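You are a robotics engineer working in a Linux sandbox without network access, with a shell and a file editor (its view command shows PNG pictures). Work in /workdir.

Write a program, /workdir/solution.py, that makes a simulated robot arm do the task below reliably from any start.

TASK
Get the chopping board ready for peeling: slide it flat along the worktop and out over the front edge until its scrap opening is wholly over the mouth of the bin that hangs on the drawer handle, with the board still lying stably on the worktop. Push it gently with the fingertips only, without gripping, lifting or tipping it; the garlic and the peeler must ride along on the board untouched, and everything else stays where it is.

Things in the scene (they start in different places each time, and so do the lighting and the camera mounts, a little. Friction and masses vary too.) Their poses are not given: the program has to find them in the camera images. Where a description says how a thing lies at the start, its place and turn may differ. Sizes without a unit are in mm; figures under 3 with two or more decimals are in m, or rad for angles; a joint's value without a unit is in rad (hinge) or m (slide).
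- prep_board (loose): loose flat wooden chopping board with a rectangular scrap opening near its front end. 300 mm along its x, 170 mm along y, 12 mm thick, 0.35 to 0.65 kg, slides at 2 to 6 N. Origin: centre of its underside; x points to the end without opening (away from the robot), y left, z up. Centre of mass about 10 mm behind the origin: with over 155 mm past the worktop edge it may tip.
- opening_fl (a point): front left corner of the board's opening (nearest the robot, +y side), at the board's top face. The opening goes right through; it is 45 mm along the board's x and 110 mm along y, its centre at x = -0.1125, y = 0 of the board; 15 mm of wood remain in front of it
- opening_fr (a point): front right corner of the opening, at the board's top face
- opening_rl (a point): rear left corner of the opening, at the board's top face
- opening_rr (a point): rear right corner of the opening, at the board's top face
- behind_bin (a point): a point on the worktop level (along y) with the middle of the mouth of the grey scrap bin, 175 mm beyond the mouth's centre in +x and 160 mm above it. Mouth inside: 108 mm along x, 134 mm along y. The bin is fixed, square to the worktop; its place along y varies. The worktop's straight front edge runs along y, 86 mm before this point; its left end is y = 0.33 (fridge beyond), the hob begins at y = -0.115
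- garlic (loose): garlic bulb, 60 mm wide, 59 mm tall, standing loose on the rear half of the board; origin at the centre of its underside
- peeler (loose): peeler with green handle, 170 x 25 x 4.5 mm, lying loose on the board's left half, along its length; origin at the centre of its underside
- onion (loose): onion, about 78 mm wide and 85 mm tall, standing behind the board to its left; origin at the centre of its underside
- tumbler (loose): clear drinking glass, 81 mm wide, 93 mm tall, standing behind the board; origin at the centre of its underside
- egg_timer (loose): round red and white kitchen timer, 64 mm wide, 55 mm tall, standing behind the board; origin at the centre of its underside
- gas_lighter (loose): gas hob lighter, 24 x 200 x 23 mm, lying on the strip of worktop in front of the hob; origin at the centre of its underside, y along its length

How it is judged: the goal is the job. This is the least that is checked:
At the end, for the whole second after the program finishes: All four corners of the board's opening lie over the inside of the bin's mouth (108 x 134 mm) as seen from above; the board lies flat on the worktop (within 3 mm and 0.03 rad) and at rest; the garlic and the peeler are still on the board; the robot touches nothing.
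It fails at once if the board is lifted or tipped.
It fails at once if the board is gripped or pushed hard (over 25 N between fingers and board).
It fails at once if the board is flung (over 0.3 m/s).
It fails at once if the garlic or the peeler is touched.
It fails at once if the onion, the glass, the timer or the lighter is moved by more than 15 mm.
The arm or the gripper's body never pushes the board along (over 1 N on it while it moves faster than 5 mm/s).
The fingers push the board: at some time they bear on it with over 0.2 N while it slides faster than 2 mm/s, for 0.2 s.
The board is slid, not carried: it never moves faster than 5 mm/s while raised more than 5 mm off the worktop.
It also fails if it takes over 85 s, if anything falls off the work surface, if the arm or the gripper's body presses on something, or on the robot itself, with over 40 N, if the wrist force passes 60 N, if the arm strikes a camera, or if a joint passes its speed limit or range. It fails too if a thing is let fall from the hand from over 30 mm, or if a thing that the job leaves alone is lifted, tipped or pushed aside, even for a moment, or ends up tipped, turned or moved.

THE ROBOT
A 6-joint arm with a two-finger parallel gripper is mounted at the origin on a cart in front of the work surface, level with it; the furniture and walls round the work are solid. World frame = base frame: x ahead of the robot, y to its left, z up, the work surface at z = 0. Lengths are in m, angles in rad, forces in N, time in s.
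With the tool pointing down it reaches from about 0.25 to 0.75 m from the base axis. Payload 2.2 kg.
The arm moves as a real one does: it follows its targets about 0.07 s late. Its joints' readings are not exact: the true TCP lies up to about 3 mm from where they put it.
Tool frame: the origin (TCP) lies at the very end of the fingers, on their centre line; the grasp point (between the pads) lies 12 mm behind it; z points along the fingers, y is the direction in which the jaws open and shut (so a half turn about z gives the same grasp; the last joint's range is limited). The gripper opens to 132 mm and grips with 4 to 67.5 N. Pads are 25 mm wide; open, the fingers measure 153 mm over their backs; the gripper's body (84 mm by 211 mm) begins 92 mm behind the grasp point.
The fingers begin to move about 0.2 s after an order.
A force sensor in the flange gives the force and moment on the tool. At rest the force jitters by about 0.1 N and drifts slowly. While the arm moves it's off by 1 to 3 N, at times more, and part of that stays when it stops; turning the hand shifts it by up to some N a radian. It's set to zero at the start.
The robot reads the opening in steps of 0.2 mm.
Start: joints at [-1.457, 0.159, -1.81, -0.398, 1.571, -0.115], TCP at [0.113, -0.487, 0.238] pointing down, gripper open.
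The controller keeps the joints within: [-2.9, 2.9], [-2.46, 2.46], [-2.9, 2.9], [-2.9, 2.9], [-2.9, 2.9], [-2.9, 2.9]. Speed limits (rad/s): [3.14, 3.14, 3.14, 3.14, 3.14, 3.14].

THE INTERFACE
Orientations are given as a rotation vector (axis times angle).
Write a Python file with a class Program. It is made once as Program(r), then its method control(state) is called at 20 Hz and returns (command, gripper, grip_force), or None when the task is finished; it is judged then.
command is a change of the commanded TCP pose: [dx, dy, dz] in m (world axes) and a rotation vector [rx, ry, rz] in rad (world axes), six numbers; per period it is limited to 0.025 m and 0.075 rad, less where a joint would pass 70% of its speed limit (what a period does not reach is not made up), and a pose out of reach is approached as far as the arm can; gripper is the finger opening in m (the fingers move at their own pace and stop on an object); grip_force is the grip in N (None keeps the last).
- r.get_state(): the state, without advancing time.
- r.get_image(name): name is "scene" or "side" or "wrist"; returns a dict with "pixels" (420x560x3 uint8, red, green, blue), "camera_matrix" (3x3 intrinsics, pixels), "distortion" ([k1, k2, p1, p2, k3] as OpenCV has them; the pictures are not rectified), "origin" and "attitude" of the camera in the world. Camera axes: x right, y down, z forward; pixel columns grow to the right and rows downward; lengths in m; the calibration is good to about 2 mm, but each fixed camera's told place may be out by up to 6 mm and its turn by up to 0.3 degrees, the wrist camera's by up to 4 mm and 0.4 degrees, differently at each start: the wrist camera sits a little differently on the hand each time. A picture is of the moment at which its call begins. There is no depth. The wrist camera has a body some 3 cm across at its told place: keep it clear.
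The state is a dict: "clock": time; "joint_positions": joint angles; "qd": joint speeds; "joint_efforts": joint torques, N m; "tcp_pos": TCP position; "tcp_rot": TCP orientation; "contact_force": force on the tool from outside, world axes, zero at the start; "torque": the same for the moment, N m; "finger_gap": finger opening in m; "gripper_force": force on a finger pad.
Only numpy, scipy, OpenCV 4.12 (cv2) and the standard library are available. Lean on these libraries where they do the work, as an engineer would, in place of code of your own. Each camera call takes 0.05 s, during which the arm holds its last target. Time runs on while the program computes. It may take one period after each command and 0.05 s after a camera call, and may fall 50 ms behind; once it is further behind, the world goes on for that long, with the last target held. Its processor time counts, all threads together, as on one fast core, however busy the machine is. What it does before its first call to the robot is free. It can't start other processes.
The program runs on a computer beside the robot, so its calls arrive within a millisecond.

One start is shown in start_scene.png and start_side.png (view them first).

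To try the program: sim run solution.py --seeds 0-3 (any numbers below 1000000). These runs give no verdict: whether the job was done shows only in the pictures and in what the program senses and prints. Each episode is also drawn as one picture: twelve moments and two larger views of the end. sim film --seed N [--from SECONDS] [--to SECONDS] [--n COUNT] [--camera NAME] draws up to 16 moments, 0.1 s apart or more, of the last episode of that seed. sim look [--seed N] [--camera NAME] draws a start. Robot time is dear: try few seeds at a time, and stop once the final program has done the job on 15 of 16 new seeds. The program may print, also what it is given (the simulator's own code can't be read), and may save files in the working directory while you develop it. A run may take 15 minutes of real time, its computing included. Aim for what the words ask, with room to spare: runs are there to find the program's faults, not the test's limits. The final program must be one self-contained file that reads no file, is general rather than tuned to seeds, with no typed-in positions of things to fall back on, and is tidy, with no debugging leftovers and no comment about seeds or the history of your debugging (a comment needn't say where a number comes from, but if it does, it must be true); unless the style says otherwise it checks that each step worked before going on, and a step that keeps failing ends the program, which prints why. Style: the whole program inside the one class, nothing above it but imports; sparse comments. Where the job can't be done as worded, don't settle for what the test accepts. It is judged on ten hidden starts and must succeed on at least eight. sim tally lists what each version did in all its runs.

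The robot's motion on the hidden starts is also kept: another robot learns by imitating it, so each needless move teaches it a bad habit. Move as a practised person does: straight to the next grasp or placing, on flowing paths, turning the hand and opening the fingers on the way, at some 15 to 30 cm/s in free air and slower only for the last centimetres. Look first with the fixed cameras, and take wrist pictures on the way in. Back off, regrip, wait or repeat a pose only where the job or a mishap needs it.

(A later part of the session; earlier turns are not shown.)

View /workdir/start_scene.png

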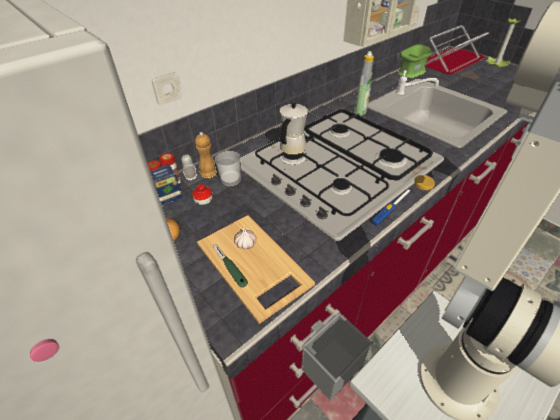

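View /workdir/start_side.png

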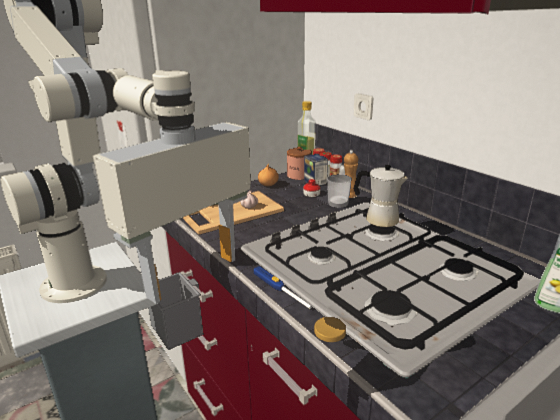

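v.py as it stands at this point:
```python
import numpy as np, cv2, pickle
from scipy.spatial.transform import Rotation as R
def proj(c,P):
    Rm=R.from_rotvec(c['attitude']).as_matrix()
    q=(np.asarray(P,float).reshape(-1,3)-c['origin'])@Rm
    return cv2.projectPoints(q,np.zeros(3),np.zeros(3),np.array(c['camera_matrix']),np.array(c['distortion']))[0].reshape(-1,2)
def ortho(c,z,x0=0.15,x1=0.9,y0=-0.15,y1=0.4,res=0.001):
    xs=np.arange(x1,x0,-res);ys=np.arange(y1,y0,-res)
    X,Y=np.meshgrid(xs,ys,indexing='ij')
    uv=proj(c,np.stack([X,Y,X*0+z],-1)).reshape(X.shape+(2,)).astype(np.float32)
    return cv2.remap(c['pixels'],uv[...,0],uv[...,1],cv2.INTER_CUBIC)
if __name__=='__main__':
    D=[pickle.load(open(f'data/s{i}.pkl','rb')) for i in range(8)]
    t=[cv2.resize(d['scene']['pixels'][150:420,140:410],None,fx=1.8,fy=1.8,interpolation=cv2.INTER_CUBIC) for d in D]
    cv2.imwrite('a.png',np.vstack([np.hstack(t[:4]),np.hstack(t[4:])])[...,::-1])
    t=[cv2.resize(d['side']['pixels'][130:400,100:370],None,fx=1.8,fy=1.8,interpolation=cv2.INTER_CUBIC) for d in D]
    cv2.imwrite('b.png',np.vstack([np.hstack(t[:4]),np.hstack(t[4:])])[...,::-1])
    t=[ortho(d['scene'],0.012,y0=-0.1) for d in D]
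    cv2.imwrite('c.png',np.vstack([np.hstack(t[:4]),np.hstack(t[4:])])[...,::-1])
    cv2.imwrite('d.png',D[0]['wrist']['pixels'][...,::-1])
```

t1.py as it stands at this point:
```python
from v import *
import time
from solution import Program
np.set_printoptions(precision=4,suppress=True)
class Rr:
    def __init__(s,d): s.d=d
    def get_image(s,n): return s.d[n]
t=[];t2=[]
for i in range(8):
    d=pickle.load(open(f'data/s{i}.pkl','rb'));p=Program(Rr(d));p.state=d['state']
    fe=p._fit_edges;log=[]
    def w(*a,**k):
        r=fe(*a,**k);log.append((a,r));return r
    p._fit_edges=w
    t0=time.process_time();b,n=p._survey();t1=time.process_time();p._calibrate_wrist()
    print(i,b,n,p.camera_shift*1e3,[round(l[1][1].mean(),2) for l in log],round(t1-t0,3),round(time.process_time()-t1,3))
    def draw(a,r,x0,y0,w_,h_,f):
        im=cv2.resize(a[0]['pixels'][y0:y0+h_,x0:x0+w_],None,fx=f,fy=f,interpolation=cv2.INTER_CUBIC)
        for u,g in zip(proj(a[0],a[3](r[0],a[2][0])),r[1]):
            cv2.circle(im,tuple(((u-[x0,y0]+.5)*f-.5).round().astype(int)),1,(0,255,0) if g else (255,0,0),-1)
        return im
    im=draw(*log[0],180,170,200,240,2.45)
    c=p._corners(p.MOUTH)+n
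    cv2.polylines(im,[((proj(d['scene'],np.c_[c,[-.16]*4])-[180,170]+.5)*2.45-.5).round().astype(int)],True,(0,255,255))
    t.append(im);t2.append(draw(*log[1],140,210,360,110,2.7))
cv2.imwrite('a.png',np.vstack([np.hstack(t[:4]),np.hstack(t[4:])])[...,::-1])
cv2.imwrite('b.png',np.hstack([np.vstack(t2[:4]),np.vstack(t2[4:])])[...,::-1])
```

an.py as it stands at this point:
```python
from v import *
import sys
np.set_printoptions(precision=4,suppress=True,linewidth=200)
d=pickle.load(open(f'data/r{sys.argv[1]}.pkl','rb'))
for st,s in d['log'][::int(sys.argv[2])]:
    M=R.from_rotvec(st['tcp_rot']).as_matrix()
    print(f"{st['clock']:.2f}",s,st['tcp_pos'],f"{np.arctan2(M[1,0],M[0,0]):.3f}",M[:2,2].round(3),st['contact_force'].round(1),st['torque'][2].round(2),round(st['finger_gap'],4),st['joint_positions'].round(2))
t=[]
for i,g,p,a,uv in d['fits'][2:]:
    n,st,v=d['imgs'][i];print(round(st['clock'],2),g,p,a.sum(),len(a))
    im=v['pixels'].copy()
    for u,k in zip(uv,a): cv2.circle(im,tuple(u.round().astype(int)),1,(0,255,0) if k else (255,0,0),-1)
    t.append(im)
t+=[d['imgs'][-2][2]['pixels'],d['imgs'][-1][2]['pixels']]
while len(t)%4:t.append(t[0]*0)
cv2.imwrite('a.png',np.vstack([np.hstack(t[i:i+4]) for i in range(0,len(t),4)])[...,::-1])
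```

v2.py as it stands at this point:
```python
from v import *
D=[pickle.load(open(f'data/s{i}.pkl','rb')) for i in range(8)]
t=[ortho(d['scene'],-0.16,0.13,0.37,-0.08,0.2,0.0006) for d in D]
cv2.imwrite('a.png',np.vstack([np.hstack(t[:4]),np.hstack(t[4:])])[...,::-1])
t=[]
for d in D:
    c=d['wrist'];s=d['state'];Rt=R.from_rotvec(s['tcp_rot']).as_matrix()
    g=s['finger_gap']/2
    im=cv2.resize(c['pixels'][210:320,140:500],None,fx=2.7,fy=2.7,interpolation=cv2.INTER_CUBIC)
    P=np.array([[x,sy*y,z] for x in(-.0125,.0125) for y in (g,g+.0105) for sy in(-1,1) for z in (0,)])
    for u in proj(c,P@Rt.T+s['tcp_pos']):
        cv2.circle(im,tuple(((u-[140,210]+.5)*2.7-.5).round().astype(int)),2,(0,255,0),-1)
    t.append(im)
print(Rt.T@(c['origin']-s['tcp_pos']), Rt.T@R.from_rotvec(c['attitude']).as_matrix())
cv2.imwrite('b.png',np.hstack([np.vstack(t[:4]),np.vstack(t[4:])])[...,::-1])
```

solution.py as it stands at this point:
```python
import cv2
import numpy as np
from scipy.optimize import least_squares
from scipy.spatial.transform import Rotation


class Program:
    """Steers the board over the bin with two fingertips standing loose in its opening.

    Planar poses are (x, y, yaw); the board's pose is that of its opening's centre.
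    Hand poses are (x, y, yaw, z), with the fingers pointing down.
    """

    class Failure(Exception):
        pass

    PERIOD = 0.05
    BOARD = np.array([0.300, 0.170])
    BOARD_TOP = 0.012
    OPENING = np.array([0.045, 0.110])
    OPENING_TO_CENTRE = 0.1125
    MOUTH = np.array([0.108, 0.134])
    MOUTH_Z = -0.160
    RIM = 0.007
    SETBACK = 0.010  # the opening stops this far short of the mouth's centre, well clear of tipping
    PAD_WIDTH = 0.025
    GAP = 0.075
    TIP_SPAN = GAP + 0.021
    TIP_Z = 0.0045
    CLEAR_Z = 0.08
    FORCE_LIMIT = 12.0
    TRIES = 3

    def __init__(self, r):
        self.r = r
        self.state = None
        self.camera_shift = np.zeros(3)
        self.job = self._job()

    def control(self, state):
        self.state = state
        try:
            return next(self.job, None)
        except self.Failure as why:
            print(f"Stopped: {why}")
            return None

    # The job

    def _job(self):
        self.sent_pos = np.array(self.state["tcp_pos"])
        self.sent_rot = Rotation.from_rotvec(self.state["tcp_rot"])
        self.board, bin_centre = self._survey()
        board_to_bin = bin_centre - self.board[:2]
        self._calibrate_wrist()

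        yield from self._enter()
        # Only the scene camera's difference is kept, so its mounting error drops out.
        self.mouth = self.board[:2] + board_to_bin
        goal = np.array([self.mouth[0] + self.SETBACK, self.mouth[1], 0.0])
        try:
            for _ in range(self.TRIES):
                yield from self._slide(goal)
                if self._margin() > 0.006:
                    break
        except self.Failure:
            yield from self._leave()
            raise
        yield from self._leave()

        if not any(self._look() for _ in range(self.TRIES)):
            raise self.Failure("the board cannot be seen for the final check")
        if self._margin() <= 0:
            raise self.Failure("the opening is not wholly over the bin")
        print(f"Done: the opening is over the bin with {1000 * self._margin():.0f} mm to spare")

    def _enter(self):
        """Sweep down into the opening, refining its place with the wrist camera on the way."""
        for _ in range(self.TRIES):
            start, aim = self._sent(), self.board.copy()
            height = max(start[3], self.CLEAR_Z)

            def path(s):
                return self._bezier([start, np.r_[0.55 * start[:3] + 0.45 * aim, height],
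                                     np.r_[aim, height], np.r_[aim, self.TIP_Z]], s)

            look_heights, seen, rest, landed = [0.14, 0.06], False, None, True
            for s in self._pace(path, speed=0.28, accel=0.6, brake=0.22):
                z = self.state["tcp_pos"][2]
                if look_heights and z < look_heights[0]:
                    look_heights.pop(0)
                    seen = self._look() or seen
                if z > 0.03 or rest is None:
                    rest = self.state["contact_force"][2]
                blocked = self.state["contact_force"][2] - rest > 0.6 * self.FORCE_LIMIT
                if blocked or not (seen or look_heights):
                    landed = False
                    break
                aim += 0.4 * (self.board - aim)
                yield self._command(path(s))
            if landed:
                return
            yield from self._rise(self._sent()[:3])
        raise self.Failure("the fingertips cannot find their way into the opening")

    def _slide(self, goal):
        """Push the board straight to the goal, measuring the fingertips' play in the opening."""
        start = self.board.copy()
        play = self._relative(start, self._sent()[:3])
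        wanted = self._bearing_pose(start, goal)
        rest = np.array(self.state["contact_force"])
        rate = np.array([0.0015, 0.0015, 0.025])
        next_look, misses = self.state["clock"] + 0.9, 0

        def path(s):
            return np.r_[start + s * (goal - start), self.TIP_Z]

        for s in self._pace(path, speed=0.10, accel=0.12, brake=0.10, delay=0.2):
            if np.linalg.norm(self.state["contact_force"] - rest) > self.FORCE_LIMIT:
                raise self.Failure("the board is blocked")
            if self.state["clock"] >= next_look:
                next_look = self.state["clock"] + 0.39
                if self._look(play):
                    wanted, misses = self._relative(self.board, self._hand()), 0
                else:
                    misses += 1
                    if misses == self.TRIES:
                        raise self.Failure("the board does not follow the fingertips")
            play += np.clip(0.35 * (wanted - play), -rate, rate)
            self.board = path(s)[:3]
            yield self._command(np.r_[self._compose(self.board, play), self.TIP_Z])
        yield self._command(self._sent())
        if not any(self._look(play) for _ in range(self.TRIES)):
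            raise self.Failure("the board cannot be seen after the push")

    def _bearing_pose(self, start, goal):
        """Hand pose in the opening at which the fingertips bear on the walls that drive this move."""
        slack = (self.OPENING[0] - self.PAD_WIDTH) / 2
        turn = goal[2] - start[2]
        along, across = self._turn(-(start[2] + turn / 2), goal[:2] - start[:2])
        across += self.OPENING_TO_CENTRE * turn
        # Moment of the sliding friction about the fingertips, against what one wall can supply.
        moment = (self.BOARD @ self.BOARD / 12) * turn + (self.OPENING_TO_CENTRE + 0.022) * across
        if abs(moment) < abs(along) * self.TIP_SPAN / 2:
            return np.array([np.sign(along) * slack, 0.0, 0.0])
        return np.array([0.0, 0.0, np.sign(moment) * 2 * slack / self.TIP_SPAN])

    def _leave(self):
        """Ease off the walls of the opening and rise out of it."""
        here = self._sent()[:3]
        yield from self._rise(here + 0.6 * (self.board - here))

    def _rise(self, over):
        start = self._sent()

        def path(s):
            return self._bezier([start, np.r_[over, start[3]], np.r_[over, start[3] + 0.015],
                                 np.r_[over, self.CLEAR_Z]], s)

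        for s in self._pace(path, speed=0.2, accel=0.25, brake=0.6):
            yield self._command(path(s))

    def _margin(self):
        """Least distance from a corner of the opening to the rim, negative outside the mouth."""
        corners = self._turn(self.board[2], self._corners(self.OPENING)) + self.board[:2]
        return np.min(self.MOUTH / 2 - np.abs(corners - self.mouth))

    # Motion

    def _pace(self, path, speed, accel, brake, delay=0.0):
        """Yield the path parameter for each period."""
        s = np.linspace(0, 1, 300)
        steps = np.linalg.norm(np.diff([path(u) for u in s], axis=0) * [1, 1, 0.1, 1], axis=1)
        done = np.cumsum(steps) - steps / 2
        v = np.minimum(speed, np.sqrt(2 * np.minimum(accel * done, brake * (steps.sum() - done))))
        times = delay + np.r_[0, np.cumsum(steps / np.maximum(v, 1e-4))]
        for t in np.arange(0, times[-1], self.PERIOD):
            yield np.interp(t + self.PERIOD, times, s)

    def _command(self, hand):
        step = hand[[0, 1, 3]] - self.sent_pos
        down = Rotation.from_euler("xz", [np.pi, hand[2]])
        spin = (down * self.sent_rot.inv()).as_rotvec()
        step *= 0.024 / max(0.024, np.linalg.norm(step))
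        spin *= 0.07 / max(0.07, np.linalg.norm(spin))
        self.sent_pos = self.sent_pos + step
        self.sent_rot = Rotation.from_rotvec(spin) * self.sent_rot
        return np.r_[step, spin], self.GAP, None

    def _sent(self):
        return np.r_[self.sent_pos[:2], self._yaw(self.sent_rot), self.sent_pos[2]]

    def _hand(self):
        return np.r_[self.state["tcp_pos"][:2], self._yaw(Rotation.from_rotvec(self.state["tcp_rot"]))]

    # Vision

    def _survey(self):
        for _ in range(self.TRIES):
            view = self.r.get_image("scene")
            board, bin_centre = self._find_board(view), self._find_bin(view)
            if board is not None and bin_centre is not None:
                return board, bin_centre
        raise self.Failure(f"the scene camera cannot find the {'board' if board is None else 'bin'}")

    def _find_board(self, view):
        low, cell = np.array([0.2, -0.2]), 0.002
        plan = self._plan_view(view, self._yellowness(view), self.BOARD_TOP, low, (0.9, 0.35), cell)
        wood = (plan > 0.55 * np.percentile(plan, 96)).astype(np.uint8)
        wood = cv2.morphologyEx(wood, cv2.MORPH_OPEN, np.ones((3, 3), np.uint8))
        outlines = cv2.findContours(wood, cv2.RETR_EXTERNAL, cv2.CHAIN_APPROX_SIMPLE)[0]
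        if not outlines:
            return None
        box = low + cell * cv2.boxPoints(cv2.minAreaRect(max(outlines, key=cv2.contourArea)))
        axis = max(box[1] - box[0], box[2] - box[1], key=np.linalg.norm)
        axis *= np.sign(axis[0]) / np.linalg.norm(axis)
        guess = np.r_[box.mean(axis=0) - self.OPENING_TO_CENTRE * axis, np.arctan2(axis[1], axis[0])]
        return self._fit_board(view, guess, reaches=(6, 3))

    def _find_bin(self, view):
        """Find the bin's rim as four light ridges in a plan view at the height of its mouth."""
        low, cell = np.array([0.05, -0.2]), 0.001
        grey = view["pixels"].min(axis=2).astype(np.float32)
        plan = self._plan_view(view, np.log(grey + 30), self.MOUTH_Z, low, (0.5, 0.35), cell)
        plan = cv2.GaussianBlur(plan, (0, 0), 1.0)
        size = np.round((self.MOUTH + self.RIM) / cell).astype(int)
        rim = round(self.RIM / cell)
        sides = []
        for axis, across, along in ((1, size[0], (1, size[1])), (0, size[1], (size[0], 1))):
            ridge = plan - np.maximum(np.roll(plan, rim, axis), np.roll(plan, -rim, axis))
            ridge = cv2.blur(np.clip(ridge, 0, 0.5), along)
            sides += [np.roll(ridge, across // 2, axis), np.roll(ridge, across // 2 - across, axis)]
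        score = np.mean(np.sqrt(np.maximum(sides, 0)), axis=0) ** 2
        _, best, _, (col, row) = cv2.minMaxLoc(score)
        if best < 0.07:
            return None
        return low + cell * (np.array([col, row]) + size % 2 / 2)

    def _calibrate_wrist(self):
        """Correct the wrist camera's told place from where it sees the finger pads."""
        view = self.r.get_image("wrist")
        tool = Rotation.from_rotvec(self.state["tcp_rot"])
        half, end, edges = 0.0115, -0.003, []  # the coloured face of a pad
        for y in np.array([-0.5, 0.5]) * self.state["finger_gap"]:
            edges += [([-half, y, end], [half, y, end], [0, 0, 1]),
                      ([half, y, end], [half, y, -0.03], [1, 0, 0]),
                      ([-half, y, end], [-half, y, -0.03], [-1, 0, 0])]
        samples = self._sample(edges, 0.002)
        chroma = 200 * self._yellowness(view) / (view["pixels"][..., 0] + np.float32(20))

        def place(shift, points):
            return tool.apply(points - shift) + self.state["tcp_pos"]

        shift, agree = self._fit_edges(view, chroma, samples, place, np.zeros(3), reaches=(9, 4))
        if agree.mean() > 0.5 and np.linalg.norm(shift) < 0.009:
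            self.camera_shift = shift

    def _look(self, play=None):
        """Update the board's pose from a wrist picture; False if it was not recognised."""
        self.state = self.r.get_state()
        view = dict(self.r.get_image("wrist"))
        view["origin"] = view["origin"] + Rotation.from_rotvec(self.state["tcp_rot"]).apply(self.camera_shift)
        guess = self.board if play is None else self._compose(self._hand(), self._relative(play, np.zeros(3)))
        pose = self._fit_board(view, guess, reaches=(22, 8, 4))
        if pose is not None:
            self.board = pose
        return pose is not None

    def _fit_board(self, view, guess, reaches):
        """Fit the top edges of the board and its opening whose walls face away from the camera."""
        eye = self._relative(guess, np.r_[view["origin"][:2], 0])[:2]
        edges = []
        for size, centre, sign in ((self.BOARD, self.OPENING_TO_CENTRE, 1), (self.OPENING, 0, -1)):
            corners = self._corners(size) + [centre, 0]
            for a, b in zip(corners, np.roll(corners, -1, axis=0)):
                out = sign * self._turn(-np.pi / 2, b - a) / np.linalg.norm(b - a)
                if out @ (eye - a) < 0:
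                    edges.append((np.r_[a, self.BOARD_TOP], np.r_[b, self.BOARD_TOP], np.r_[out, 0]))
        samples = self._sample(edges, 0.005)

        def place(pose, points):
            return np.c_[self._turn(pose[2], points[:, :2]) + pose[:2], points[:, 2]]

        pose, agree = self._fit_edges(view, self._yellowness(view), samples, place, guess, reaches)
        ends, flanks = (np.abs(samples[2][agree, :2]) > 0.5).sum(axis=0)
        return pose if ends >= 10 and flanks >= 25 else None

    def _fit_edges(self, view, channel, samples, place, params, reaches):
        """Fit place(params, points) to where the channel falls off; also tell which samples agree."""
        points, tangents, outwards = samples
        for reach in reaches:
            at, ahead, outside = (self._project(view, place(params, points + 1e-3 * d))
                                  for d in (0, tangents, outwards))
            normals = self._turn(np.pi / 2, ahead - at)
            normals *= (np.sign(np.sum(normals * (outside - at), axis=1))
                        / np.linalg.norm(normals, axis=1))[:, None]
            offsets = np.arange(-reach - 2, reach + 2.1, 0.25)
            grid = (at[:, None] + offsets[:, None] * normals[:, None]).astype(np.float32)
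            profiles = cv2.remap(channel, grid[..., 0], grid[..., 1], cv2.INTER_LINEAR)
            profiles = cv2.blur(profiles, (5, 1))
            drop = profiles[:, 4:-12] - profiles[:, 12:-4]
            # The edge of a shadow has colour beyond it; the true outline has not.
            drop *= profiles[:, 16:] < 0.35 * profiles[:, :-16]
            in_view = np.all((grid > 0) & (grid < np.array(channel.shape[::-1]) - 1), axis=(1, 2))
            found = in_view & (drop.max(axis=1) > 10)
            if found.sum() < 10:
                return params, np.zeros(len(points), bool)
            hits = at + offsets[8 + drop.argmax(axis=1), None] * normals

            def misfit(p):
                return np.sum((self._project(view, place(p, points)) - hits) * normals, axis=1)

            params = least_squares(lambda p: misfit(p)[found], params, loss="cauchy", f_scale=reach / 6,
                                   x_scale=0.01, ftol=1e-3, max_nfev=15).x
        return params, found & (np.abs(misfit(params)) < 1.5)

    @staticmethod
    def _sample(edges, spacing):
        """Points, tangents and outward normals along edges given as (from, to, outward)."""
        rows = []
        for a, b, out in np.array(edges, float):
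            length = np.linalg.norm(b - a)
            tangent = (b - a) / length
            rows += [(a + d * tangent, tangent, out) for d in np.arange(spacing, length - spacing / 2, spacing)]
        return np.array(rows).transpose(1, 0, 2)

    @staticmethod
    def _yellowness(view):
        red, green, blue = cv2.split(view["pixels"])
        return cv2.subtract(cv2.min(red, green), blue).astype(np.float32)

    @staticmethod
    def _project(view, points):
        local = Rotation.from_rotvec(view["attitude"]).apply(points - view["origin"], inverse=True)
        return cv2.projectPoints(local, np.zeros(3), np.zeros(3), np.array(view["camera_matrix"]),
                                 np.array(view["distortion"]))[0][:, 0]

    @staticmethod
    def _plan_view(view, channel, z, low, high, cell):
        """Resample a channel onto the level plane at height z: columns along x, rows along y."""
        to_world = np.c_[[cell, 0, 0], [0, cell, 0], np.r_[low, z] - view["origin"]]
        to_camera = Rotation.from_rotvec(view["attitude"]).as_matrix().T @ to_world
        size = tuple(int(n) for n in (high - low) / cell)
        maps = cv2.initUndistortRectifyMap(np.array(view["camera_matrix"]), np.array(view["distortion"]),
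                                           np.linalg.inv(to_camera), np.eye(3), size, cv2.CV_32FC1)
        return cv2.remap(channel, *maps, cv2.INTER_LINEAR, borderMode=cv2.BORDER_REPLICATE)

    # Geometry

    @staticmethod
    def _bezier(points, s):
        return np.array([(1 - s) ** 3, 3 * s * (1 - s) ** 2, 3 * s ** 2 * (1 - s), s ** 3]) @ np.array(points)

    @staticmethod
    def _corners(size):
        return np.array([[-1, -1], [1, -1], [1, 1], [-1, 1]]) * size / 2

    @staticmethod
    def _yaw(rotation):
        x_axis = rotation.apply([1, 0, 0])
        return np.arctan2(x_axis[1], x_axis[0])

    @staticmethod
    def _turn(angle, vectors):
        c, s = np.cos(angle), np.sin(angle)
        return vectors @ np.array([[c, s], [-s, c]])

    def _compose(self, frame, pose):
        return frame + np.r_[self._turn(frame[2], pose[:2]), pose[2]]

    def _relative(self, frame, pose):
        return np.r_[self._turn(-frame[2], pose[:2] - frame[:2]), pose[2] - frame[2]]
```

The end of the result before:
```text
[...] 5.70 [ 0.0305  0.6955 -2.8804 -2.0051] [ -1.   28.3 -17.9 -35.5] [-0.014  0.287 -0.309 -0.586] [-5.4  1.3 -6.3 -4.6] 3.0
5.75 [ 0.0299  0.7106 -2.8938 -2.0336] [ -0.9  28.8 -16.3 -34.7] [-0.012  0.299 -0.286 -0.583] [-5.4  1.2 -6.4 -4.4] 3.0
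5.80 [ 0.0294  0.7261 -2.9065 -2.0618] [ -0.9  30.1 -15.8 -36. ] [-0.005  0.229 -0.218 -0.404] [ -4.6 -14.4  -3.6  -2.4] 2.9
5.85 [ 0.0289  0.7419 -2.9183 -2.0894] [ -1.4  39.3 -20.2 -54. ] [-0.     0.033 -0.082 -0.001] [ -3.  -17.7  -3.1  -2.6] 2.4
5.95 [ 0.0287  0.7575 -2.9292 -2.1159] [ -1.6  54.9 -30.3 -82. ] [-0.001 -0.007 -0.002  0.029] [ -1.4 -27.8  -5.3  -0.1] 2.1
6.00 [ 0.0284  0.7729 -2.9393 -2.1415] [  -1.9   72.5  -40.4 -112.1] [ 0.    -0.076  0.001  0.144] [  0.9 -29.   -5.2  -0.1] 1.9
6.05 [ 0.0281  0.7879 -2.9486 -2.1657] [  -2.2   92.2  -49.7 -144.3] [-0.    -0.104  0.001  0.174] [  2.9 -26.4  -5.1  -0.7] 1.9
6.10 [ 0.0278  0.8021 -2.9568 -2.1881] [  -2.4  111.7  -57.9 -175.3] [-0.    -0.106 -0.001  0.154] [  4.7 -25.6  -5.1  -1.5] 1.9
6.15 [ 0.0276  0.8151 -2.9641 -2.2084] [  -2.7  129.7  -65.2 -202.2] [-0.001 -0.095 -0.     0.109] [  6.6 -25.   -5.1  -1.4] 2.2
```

```bash
cd /workdir; python3 - <<'E'
s=open('solution.py').read()
def rep(a,b):
    global s
    assert s.count(a)==1,a
    s=s.replace(a,b)
def between(a,b,new):
    global s
    i=s.index(a);j=s.index(b,i);s=s[:i]+new+s[j:]
rep('''    Hand poses are (x, y, yaw, z), with the fingers pointing down.
''','''    Hand poses are (x, y, yaw, z, lean), the lean pointing the fingers a little towards the robot.
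''')
rep('''    TIP_Z = 0.0045
''','''    TIP_Z = 0.005
    LEAN = 0.16  # keeps the elbow off its limit and the shoulder from reversing during the push
''')
rep("FORCE_LIMIT = 12.0","TOUCH_FORCE = 7.0\n    BLOCKED_FORCE = 14.0")
rep('''        self.camera_shift = np.zeros(3)
''','''        self.camera_shift = np.zeros(3)
        self.worktop_z = 0.0
''')
between("    def _enter(self):","    def _bearing_pose",'''    def _enter(self):
        """Sweep down into the opening, refining its place with the wrist camera on the way."""
        for _ in range(self.TRIES):
            start, aim = self._sent(), self._in_opening()

            def path(s):
                above = np.r_[aim[:3], start[3], self.LEAN]
                return self._bezier([start, 0.55 * start + 0.45 * above, above, aim], s)

            seen, rest = False, self.state["contact_force"][2]
            for s, look in self._pace(path, speed=0.28, accel=0.6, brake=0.22, looks=(0.75, 0.92)):
                if look:
                    seen = self._look() or seen
                if self.state["tcp_pos"][2] > 0.03:
                    rest = self.state["contact_force"][2]
                if self.state["contact_force"][2] - rest > self.TOUCH_FORCE or (s > 0.95 and not seen):
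                    break
                aim += 0.4 * (self._in_opening() - aim)
                yield self._command(path(s))
            else:
                return
            yield from self._rise(self._sent()[:3])
        raise self.Failure("the fingertips cannot find their way into the opening")

    def _in_opening(self):
        return np.r_[self.board, self.worktop_z + self.TIP_Z, self.LEAN]

    def _slide(self, goal):
        """Push the board straight to the goal, measuring the fingertips' play in the opening."""
        start, level = self.board.copy(), self._sent()[3:]
        play = self._relative(start, self._sent()[:3])
        wanted = self._bearing_pose(start, goal)
        rest = np.array(self.state["contact_force"][:2])
        rate = np.array([0.0015, 0.0015, 0.025])

        def path(s):
            return start + s * (goal - start)

        for s, look in self._pace(path, speed=0.10, accel=0.12, brake=0.10, delay=0.2, looks=(0.25, 0.6, 0.88)):
            if np.linalg.norm(self.state["contact_force"][:2] - rest) > self.BLOCKED_FORCE:
                raise self.Failure("the board is blocked")
            if look and self._look(play):
                wanted = self._relative(self.board, self._hand())
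                if np.linalg.norm(wanted[:2]) > self.OPENING[0] / 2:
                    raise self.Failure("the board does not follow the fingertips")
            play += np.clip(0.35 * (wanted - play), -rate, rate)
            self.board = path(s)
            yield self._command(np.r_[self._compose(self.board, play), level])
        if not any(self._look(play) for _ in range(self.TRIES)):
            raise self.Failure("the board cannot be seen after the push")

''')
between("    def _rise(self","    def _margin",'''    def _rise(self, over):
        start = self._sent()
        points = [start] + [np.r_[over, z, self.LEAN] for z in (start[3], start[3] + 0.015, self.CLEAR_Z)]

        def path(s):
            return self._bezier(points, s)

        for s, _ in self._pace(path, speed=0.2, accel=0.25, brake=0.6):
            yield self._command(path(s))

''')
between("    def _pace(","    def _hand(",'''    def _pace(self, path, speed, accel, brake, delay=0.0, looks=()):
        """Yield for each period the path parameter and whether a picture is due."""
        s = np.linspace(0, 1, 200)
        steps = np.diff([path(u) for u in s], axis=0)
        steps[:, 2] *= 0.1
        steps = np.linalg.norm(steps[:, :4], axis=1)
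        done = np.cumsum(steps) - steps / 2
        v = np.minimum(speed, np.sqrt(2 * np.minimum(accel * done, brake * (steps.sum() - done))))
        times = delay + np.r_[0, np.cumsum(steps / np.maximum(v, 1e-4))]
        due, t, soon = list(np.interp(looks, s, times)), 0.0, False
        while t < times[-1]:
            look, soon = soon, bool(due) and t + 2 * self.PERIOD > due[0]
            due = due[soon:]
            # A picture holds the arm for a period; the steps before and after it make that up.
            t += self.PERIOD * (1 + (look + soon) / 2)
            yield np.interp(t, times, s), look

    def _command(self, hand):
        step = hand[[0, 1, 3]] - self.sent_pos
        spin = (Rotation.from_euler("xyz", [np.pi, hand[4], hand[2]]) * self.sent_rot.inv()).as_rotvec()
        step *= 0.024 / max(0.024, np.linalg.norm(step))
        spin *= 0.07 / max(0.07, np.linalg.norm(spin))
        self.sent_pos = self.sent_pos + step
        self.sent_rot = Rotation.from_rotvec(spin) * self.sent_rot
        return np.r_[step, spin], self.GAP, None

    def _sent(self):
        _, lean, yaw = self.sent_rot.as_euler("xyz")
        return np.r_[self.sent_pos[:2], yaw, self.sent_pos[2], lean]

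''')
rep('self._yaw(Rotation.from_rotvec(self.state["tcp_rot"]))','Rotation.from_rotvec(self.state["tcp_rot"]).as_euler("xyz")[2]')
between("    @staticmethod\n    def _yaw","    @staticmethod\n    def _turn","")
rep('self._yellowness(view), self.BOARD_TOP','self._yellowness(view["pixels"].astype(np.float32)), self.BOARD_TOP')
rep('''        chroma = 200 * self._yellowness(view) / (view["pixels"][..., 0] + np.float32(20))
''','')
rep("view, chroma, samples","view, samples")
rep('''        pose = self._fit_board(view, guess, reaches=(22, 8, 4))
        if pose is not None:
            self.board = pose
        return pose is not None
''','''        fit = self._fit_board(view, np.r_[guess, self.worktop_z], reaches=(22, 8, 4))
        if fit is None or abs(fit[3]) > 0.008:
            return False
        self.board, self.worktop_z = fit[:3], fit[3]
        return True
''')
rep('''whose walls face away from the camera."""
        eye = self._relative(guess, ''','''whose walls face away from the camera.

        A fourth number in the guess, the height of the worktop, is fitted as well.
        """
        eye = self._relative(guess[:3], ''')
rep("points[:, 2]]","points[:, 2] + pose[3:].sum()]")
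rep("view, self._yellowness(view), samples","view, samples")
between("    def _fit_edges(","        for reach in",'''    def _fit_edges(self, view, samples, place, params, reaches):
        """Fit place(params, points) to the outline of a yellowish thing; also tell which samples agree."""
        points, tangents, outwards = samples
        pixels = view["pixels"].astype(np.float32)
''')
between("            profiles = cv2.remap","            if found.sum()",'''            profiles = cv2.blur(cv2.remap(pixels, grid[..., 0], grid[..., 1], cv2.INTER_LINEAR), (5, 1))
            contrast = np.linalg.norm(profiles[:, 4:-12] - profiles[:, 12:-4], axis=2)
            # Shadows change the brightness but not the tint.
            tint = self._yellowness(profiles) / (profiles[..., 0] + 20)
            contrast *= (tint[:, :-16] > 0.1) & (tint[:, 16:] < 0.55 * tint[:, :-16])
            in_view = np.all((grid > 0) & (grid < np.array(pixels.shape[1::-1]) - 1), axis=(1, 2))
            found = in_view & (contrast.max(axis=1) > 12)
''')
rep("drop.argmax","contrast.argmax")
between("    def _yellowness","    @staticmethod\n    def _project",'''    def _yellowness(rgb):
        return np.minimum(rgb[..., 0], rgb[..., 1]) - rgb[..., 2]

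''')
open('solution.py','w').write(s)
s=open('tail.py').read().replace('view, ch, ','view, ')
open('tail.py','w').write(s)
s=open('t1.py').read().replace('a[3](r[0],a[2][0])','a[2](r[0],a[1][0])')
open('t1.py','w').write(s)
E
OMP_NUM_THREADS=1 python3 t1.py
cat > t2.py <<'E'
from v import *
import sys,time
from solution import Program
np.set_printoptions(precision=4,suppress=True,linewidth=200)
d=pickle.load(open(f'data/r{sys.argv[1]}.pkl','rb'))
class Rr:
    def get_image(s,n): return s.v
    def get_state(s): return s.st
r=Rr();p=Program(r);_,r.st,r.v=d['imgs'][1];p.state=r.st;p._calibrate_wrist();print(p.camera_shift)
fe=p._fit_edges
def w(*a,**k):
    global ag
    o=fe(*a,**k);ag=(np.abs(a[1][2][o[1],:2])>.5).sum(0);return o
p._fit_edges=w
for i,g,q,a,uv in d['fits'][2:]:
    _,r.st,r.v=d['imgs'][i];p.board=g[:3];t=time.process_time();print(p._look(),p.board,round(p.worktop_z*1e3,2),ag,round(time.process_time()-t,3))
E
OMP_NUM_THREADS=1 python3 t2.py 438846
```

```text
0 [ 0.4469  0.0658 -0.1818] [0.2495 0.0145] [ 1.1784 -1.0018 -0.9327] [np.float64(0.98), np.float64(0.68)] 0.036 0.007
1 [0.4304 0.0655 0.1768] [0.2585 0.0865] [ 0.7508  2.7814 -1.8803] [np.float64(0.98), np.float64(0.65)] 0.028 0.008
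2 [ 0.3824  0.0837 -0.1792] [0.2525 0.0825] [ 1.2362 -0.8091 -2.2171] [np.float64(0.98), np.float64(0.63)] 0.026 0.008
3 [0.405  0.0772 0.0891] [0.2575 0.0655] [-1.0977  0.1033 -0.0213] [np.float64(0.98), np.float64(0.71)] 0.029 0.008
4 [ 0.4049  0.113  -0.147 ] [0.2525 0.0835] [-1.8858 -0.0771 -4.9129] [np.float64(0.99), np.float64(0.65)] 0.027 0.009
5 [ 0.4454  0.1074 -0.2148] [0.2585 0.0995] [-3.6994 -0.8783 -3.1765] [np.float64(0.99), np.float64(0.76)] 0.03 0.009
6 [ 0.4573  0.0361 -0.0364] [0.2595 0.1025] [-0.6057 -1.0578  1.0477] [np.float64(0.98), np.float64(0.68)] 0.03 0.008
7 [ 0.3922  0.1604 -0.0184] [0.2515 0.0545] [-0.9007  0.9865 -0.6722] [np.float64(0.98), np.float64(0.68)] 0.028 0.009
[-0.0011  0.0001 -0.0001]
True [0.4049 0.0765 0.0994] 5.47 [48 86] 0.016
True [0.405  0.0768 0.0994] 4.46 [41 77] 0.013
True [0.3758 0.0754 0.0852] 3.72 [42 65] 0.014
True [0.3469 0.0728 0.0581] 3.72 [42 66] 0.014
True [0.3138 0.069  0.0307] 3.64 [33 65] 0.015
True [0.2867 0.067  0.0079] 3.29 [41 66] 0.015
True [0.2826 0.0669 0.0006] 3.33 [42 66] 0.015
True [ 0.2817  0.0674 -0.0004] 3.29 [42 64] 0.014
True [ 0.281   0.0678 -0.0004] 4.13 [44 80] 0.014
```

```bash
cd /workdir; sed -i 's/half, end, edges = 0.0115, -0.003/half, end, edges = 0.0115, -0.0015/' solution.py
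cat > t3.py <<'E'
from v import *
import solution
from solution import Program
np.set_printoptions(precision=2,suppress=True,linewidth=200)
ls=solution.least_squares
def spy(f,*a,**k):
    global res,found
    o=ls(f,*a,**k);c={n:x.cell_contents for n,x in zip(f.__code__.co_freevars,f.__closure__)};res=c['misfit'](o.x);found=c['found'];return o
solution.least_squares=spy
class Rr:
    def __init__(s,d): s.d=d
    def get_image(s,n): return s.d[n]
for i in range(8):
    d=pickle.load(open(f'data/s{i}.pkl','rb'));p=Program(Rr(d));p.state=d['state']
    fe=p._fit_edges
    def w(*a,**k):
        global S
        S=a[1];return fe(*a,**k)
    p._fit_edges=w;p._calibrate_wrist()
    o=[];n=[]
    for y in(-1,1):
        for out in([0,0,1],[1,0,0],[-1,0,0]):
            m=(np.sign(S[0][:,1])==y)&(S[2]@out>.5);n.append(found[m].mean());o.append(np.median(res[m&found]))
    print(p.camera_shift*1e3,np.array(o),np.array(n))
E
python3 t3.py
```

```text
[ 1.27 -0.99  0.56] [-0.16 -2.83 -0.14 -0.05 -1.88 -0.32] [1.   0.85 1.   1.   0.92 1.  ]
[ 0.77  2.81 -0.39] [-0.07 -2.86 -0.25 -0.01 -2.05 -0.34] [1.   0.92 1.   1.   0.92 1.  ]
[ 1.18 -0.82 -0.69] [ 0.07 -2.49 -0.25  0.07 -0.31 -1.72] [1.   0.85 1.   1.   0.92 1.  ]
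[-1.07  0.1   1.47] [-0.08 -2.74 -0.14  0.1  -1.61 -0.31] [1.   0.85 1.   1.   1.   1.  ]
[-1.86 -0.08 -3.42] [ 0.31 -2.87 -0.33 -0.19 -2.14 -0.2 ] [1.   0.77 1.   1.   0.92 1.  ]
[-3.68 -0.85 -1.66] [-0.16 -2.69 -0.14  0.07 -1.47 -0.53] [1.   0.92 1.   1.   0.92 1.  ]
[-0.56 -1.06  2.53] [ 0.04 -2.89 -0.26 -0.08 -1.94 -0.19] [1.   0.85 1.   1.   0.92 1.  ]
[-0.91  0.98  0.87] [-0.1  -2.31 -0.32 -0.02 -1.6  -0.43] [1.   0.85 1.   1.   0.92 1.  ]
```

```bash
cd /workdir; python3 - <<'E'
s=open('solution.py').read()
i=s.index("        half, end, edges");j=s.index("        samples = self._sample(edges, 0.002)")
s=s[:i]+'''        half, thickness, end, top = 0.0116, 0.002, -0.0015, -0.03  # the coloured part of a pad
        edges = []
        for side in (-1, 1):
            face = side * self.state["finger_gap"] / 2
            back = face + side * thickness
            edges += [([-half, face, end], [half, face, end], [0, 0, 1]),
                      ([half, back, end], [half, back, top], [1, 0, 0]),
                      ([-half, face, end], [-half, face, top], [-1, 0, 0])]
'''+s[j:]
open('solution.py','w').write(s)
E
python3 t3.py
cat > touch.py <<'E'

    def _slide(s, goal):
        if not hasattr(s,'touched'):
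            s.touched=True; h=s._sent()
            for _ in range(8): yield s._command(h)
            s._look(); f0=s.state['contact_force'][2]; g=h.copy(); rec=[]
            for _ in range(80):
                g[3]-=.00015; yield s._command(g)
                rec.append((round(s.state['tcp_pos'][2]*1e3,2),round(s.state['contact_force'][2]-f0,1)))
                if rec[-1][1]>4: break
            print('worktop_z',round(s.worktop_z*1e3,2),'aimed',round(h[3]*1e3,2),'shift',(s.camera_shift*1e3).round(1),[tuple(map(float,x)) for x in rec[-6:]])
            for _ in range(8): yield s._command(h)
        yield from super()._slide(goal)
E
cat solution.py tail.py touch.py > dev.py; sim run dev.py --seeds 4-7
```

```text
[ 1.34 -1.01  0.48] [ 0.04 -0.29 -0.21  0.03 -0.02  0.01] [1. 1. 1. 1. 1. 1.]
[ 0.75  2.83 -0.22] [-0.09 -0.35 -0.12 -0.04 -0.14 -0.33] [1. 1. 1. 1. 1. 1.]
[ 2.14 -0.51 -0.4 ] [-0.55 -0.31  0.04  0.25  0.08 -0.35] [1. 1. 1. 1. 1. 1.]
[-0.99  0.09  1.6 ] [-0.06 -0.    0.    0.11  0.01 -0.01] [1. 1. 1. 1. 1. 1.]
[-1.95 -0.05 -3.64] [ 0.24 -0.27 -0.5  -0.13 -0.1  -0.16] [1. 1. 1. 1. 1. 1.]
[-3.49 -0.79 -1.56] [-0.31 -0.15  0.13  0.08 -0.02 -0.01] [1. 1. 1. 1. 1. 1.]
[-0.55 -1.04  2.56] [-0.02 -0.26 -0.25 -0.17 -0.1  -0.16] [1. 1. 1. 1. 1. 1.]
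[-0.69  0.94  0.86] [-0.03 -0.   -0.   -0.02 -0.04  0.03] [1. 1. 1. 1. 1. 1.]
seed 4: stopped at 0.10 s: the program stopped with an error, or used up its computing time (0.1 s)
  peaks (forces smoothed over 0.04 s; joint_speed as a share of its limit): {'wrist_N': 0.01, 'joint_speed': 0.0}
  printed:
    Traceback (most recent call last):
      File "/workdir/dev.py", line 393, in control
        out=super().control(st)
      File "/workdir/dev.py", line 46, in control
        return next(self.job, None)
      File "/workdir/dev.py", line 60, in _job
        yield from self._enter()
      File "/workdir/dev.py", line 90, in _enter
        for s, look in self._pace(path, speed=0.28, accel=0.6, brake=0.22, looks=(0.75, 0.92)):
                       ~~~~~~~~~~^^^^^^^^^^^^^^^^^^^^^^^^^^^^^^^^^^^^^^^^^^^^^^^^^^^^^^^^^^^^^
      File "/workdir/dev.py", line 177, in _pace
        due = due[soon:]
              ~~~^^^^^^^
    TypeError: slice indices must be integers or None or have an __index__ method
seed 5: stopped at 0.10 s: the program stopped with an error, or used up its computing time (0.1 s)
  peaks (forces smoothed over 0.04 s; joint_speed as a share of its limit): {'wrist_N': 0.01, 'joint_speed': 0.0}
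  printed:
    Traceback (most recent call last):
      File "/workdir/dev.py", line 393, in control
        out=super().control(st)
      File "/workdir/dev.py", line 46, in control
        return next(self.job, None)
      File "/workdir/dev.py", line 60, in _job
        yield from self._enter()
      File "/workdir/dev.py", line 90, in _enter
        for s, look in self._pace(path, speed=0.28, accel=0.6, brake=0.22, looks=(0.75, 0.92)):
                       ~~~~~~~~~~^^^^^^^^^^^^^^^^^^^^^^^^^^^^^^^^^^^^^^^^^^^^^^^^^^^^^^^^^^^^^
      File "/workdir/dev.py", line 177, in _pace
        due = due[soon:]
              ~~~^^^^^^^
    TypeError: slice indices must be integers or None or have an __index__ method
seed 6: stopped at 0.10 s: the program stopped with an error, or used up its computing time (0.1 s)
  peaks (forces smoothed over 0.04 s; joint_speed as a share of its limit): {'wrist_N': 0.01, 'joint_speed': 0.0}
  printed:
    Traceback (most recent call last):
      File "/workdir/dev.py", line 393, in control
        out=super().control(st)
      File "/workdir/dev.py", line 46, in control
        return next(self.job, None)
      File "/workdir/dev.py", line 60, in _job
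        yield from self._enter()
      File "/workdir/dev.py", line 90, in _enter
        for s, look in self._pace(path, speed=0.28, accel=0.6, brake=0.22, looks=(0.75, 0.92)):
                       ~~~~~~~~~~^^^^^^^^^^^^^^^^^^^^^^^^^^^^^^^^^^^^^^^^^^^^^^^^^^^^^^^^^^^^^
      File "/workdir/dev.py", line 177, in _pace
        due = due[soon:]
              ~~~^^^^^^^
    TypeError: slice indices must be integers or None or have an __index__ method
seed 7: stopped at 0.10 s: the program stopped with an error, or used up its computing time (0.1 s)
  peaks (forces smoothed over 0.04 s; joint_speed as a share of its limit): {'wrist_N': 0.01, 'joint_speed': 0.0}
  printed:
    Traceback (most recent call last):
      File "/workdir/dev.py", line 393, in control
        out=super().control(st)
      File "/workdir/dev.py", line 46, in control
        return next(self.job, None)
      File "/workdir/dev.py", line 60, in _job
        yield from self._enter()
      File "/workdir/dev.py", line 90, in _enter
        for s, look in self._pace(path, speed=0.28, accel=0.6, brake=0.22, looks=(0.75, 0.92)):
                       ~~~~~~~~~~^^^^^^^^^^^^^^^^^^^^^^^^^^^^^^^^^^^^^^^^^^^^^^^^^^^^^^^^^^^^^
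      File "/workdir/dev.py", line 177, in _pace
        due = due[soon:]
              ~~~^^^^^^^
    TypeError: slice indices must be integers or None or have an __index__ method
4 run
```

```bash
cd /workdir; python3 - <<'E'
s=open('solution.py').read()
s=s.replace("            due = due[soon:]\n","            if soon:\n                due.pop(0)\n").replace("t += self.PERIOD * (1 + (look + soon) / 2)","t += self.PERIOD * (1 + 0.5 * look + 0.5 * soon)")
open('solution.py','w').write(s)
E
cat > dry.py <<'E'
from v import *
from solution import Program
np.set_printoptions(precision=4,suppress=True)
d=pickle.load(open('data/s7.pkl','rb'))
class Rr:
    def get_image(s,n): return d[n]
class P(Program):
    def _look(s,play=None): print('look',s._sent()); return True
p=P(Rr());st=dict(d['state']);n=0
while (o:=p.control(st)) is not None:
    st['tcp_pos']=p.sent_pos;st['tcp_rot']=p.sent_rot.as_rotvec();n+=1
print(n*.05)
E
python3 dry.py && cat solution.py tail.py touch.py > dev.py && sim run dev.py --seeds 4-7
```

```text
look [ 0.3659  0.0995 -0.1429  0.1401  0.1452]
look [ 0.3892  0.1535 -0.0324  0.0573  0.1583]
look [ 0.3577  0.1324 -0.2218  0.005   0.16  ]
look [ 0.3149  0.0978 -0.2157  0.005   0.16  ]
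look [ 0.2773  0.0673 -0.2104  0.005   0.16  ]
look [ 0.2615  0.0545 -0.2082  0.005   0.16  ]
look [ 0.2615  0.0545 -0.0833  0.08    0.16  ]
Done: the opening is over the bin with 12 mm to spare
7.2
seed 4: ran (11.55 s)
  peaks (forces smoothed over 0.04 s; joint_speed as a share of its limit): {'wrist_N': 4.88, 'joint_speed': 0.37}
  printed:
    worktop_z 2.22 aimed 7.89 shift [-2.  -0.  -3.6] [(3.64, -0.1), (3.51, -0.1), (3.38, 0.0), (3.16, 0.4), (3.08, 1.9), (3.0, 4.6)]
    Done: the opening is over the bin with 11 mm to spare
    key 503727 start [ 0.405  0.113 -0.147] end [0.2666 0.0841 0.0004] mouth [0.2567 0.0847]
seed 5: ran (11.85 s)
  peaks (forces smoothed over 0.04 s; joint_speed as a share of its limit): {'wrist_N': 6.36, 'joint_speed': 0.36}
  printed:
    worktop_z 2.07 aimed 7.72 shift [-3.5 -0.8 -1.5] [(3.54, -0.2), (3.4, 0.0), (3.27, -0.1), (3.16, 1.5), (3.09, 3.3), (3.02, 5.4)]
    Done: the opening is over the bin with 11 mm to spare
    key 458993 start [ 0.445  0.107 -0.215] end [0.2676 0.099  0.0003] mouth [0.2576 0.0997]
seed 6: ran (11.9 s)
  peaks (forces smoothed over 0.04 s; joint_speed as a share of its limit): {'wrist_N': 7.2, 'joint_speed': 0.35}
  printed:
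    worktop_z 2.09 aimed 7.58 shift [-0.5 -1.   2.6] [(3.52, 0.2), (3.38, -0.0), (3.25, 0.3), (3.14, 1.6), (3.06, 3.8), (3.0, 6.1)]
    Done: the opening is over the bin with 12 mm to spare
    key 567228 start [ 0.457  0.036 -0.036] end [ 0.2657  0.1024 -0.0006] mouth [0.2555 0.1025]
seed 7: ran (11.75 s)
  peaks (forces smoothed over 0.04 s; joint_speed as a share of its limit): {'wrist_N': 4.37, 'joint_speed': 0.38}
  printed:
    worktop_z 1.85 aimed 7.35 shift [-0.7  0.9  0.8] [(3.64, 0.1), (3.51, -0.1), (3.37, -0.1), (3.23, 0.1), (3.12, 1.9), (3.03, 4.1)]
    Done: the opening is over the bin with 11 mm to spare
    key 250662 start [ 0.392  0.16  -0.018] end [ 0.2696  0.052  -0.0006] mouth [0.2596 0.0529]
seed 4 drawn, picture: /workdir/pics/film_17_4.png
seed 5 drawn, picture: /workdir/pics/film_17_5.png
seed 6 drawn, picture: /workdir/pics/film_17_6.png
seed 7 drawn, picture: /workdir/pics/film_17_7.png
4 run
```

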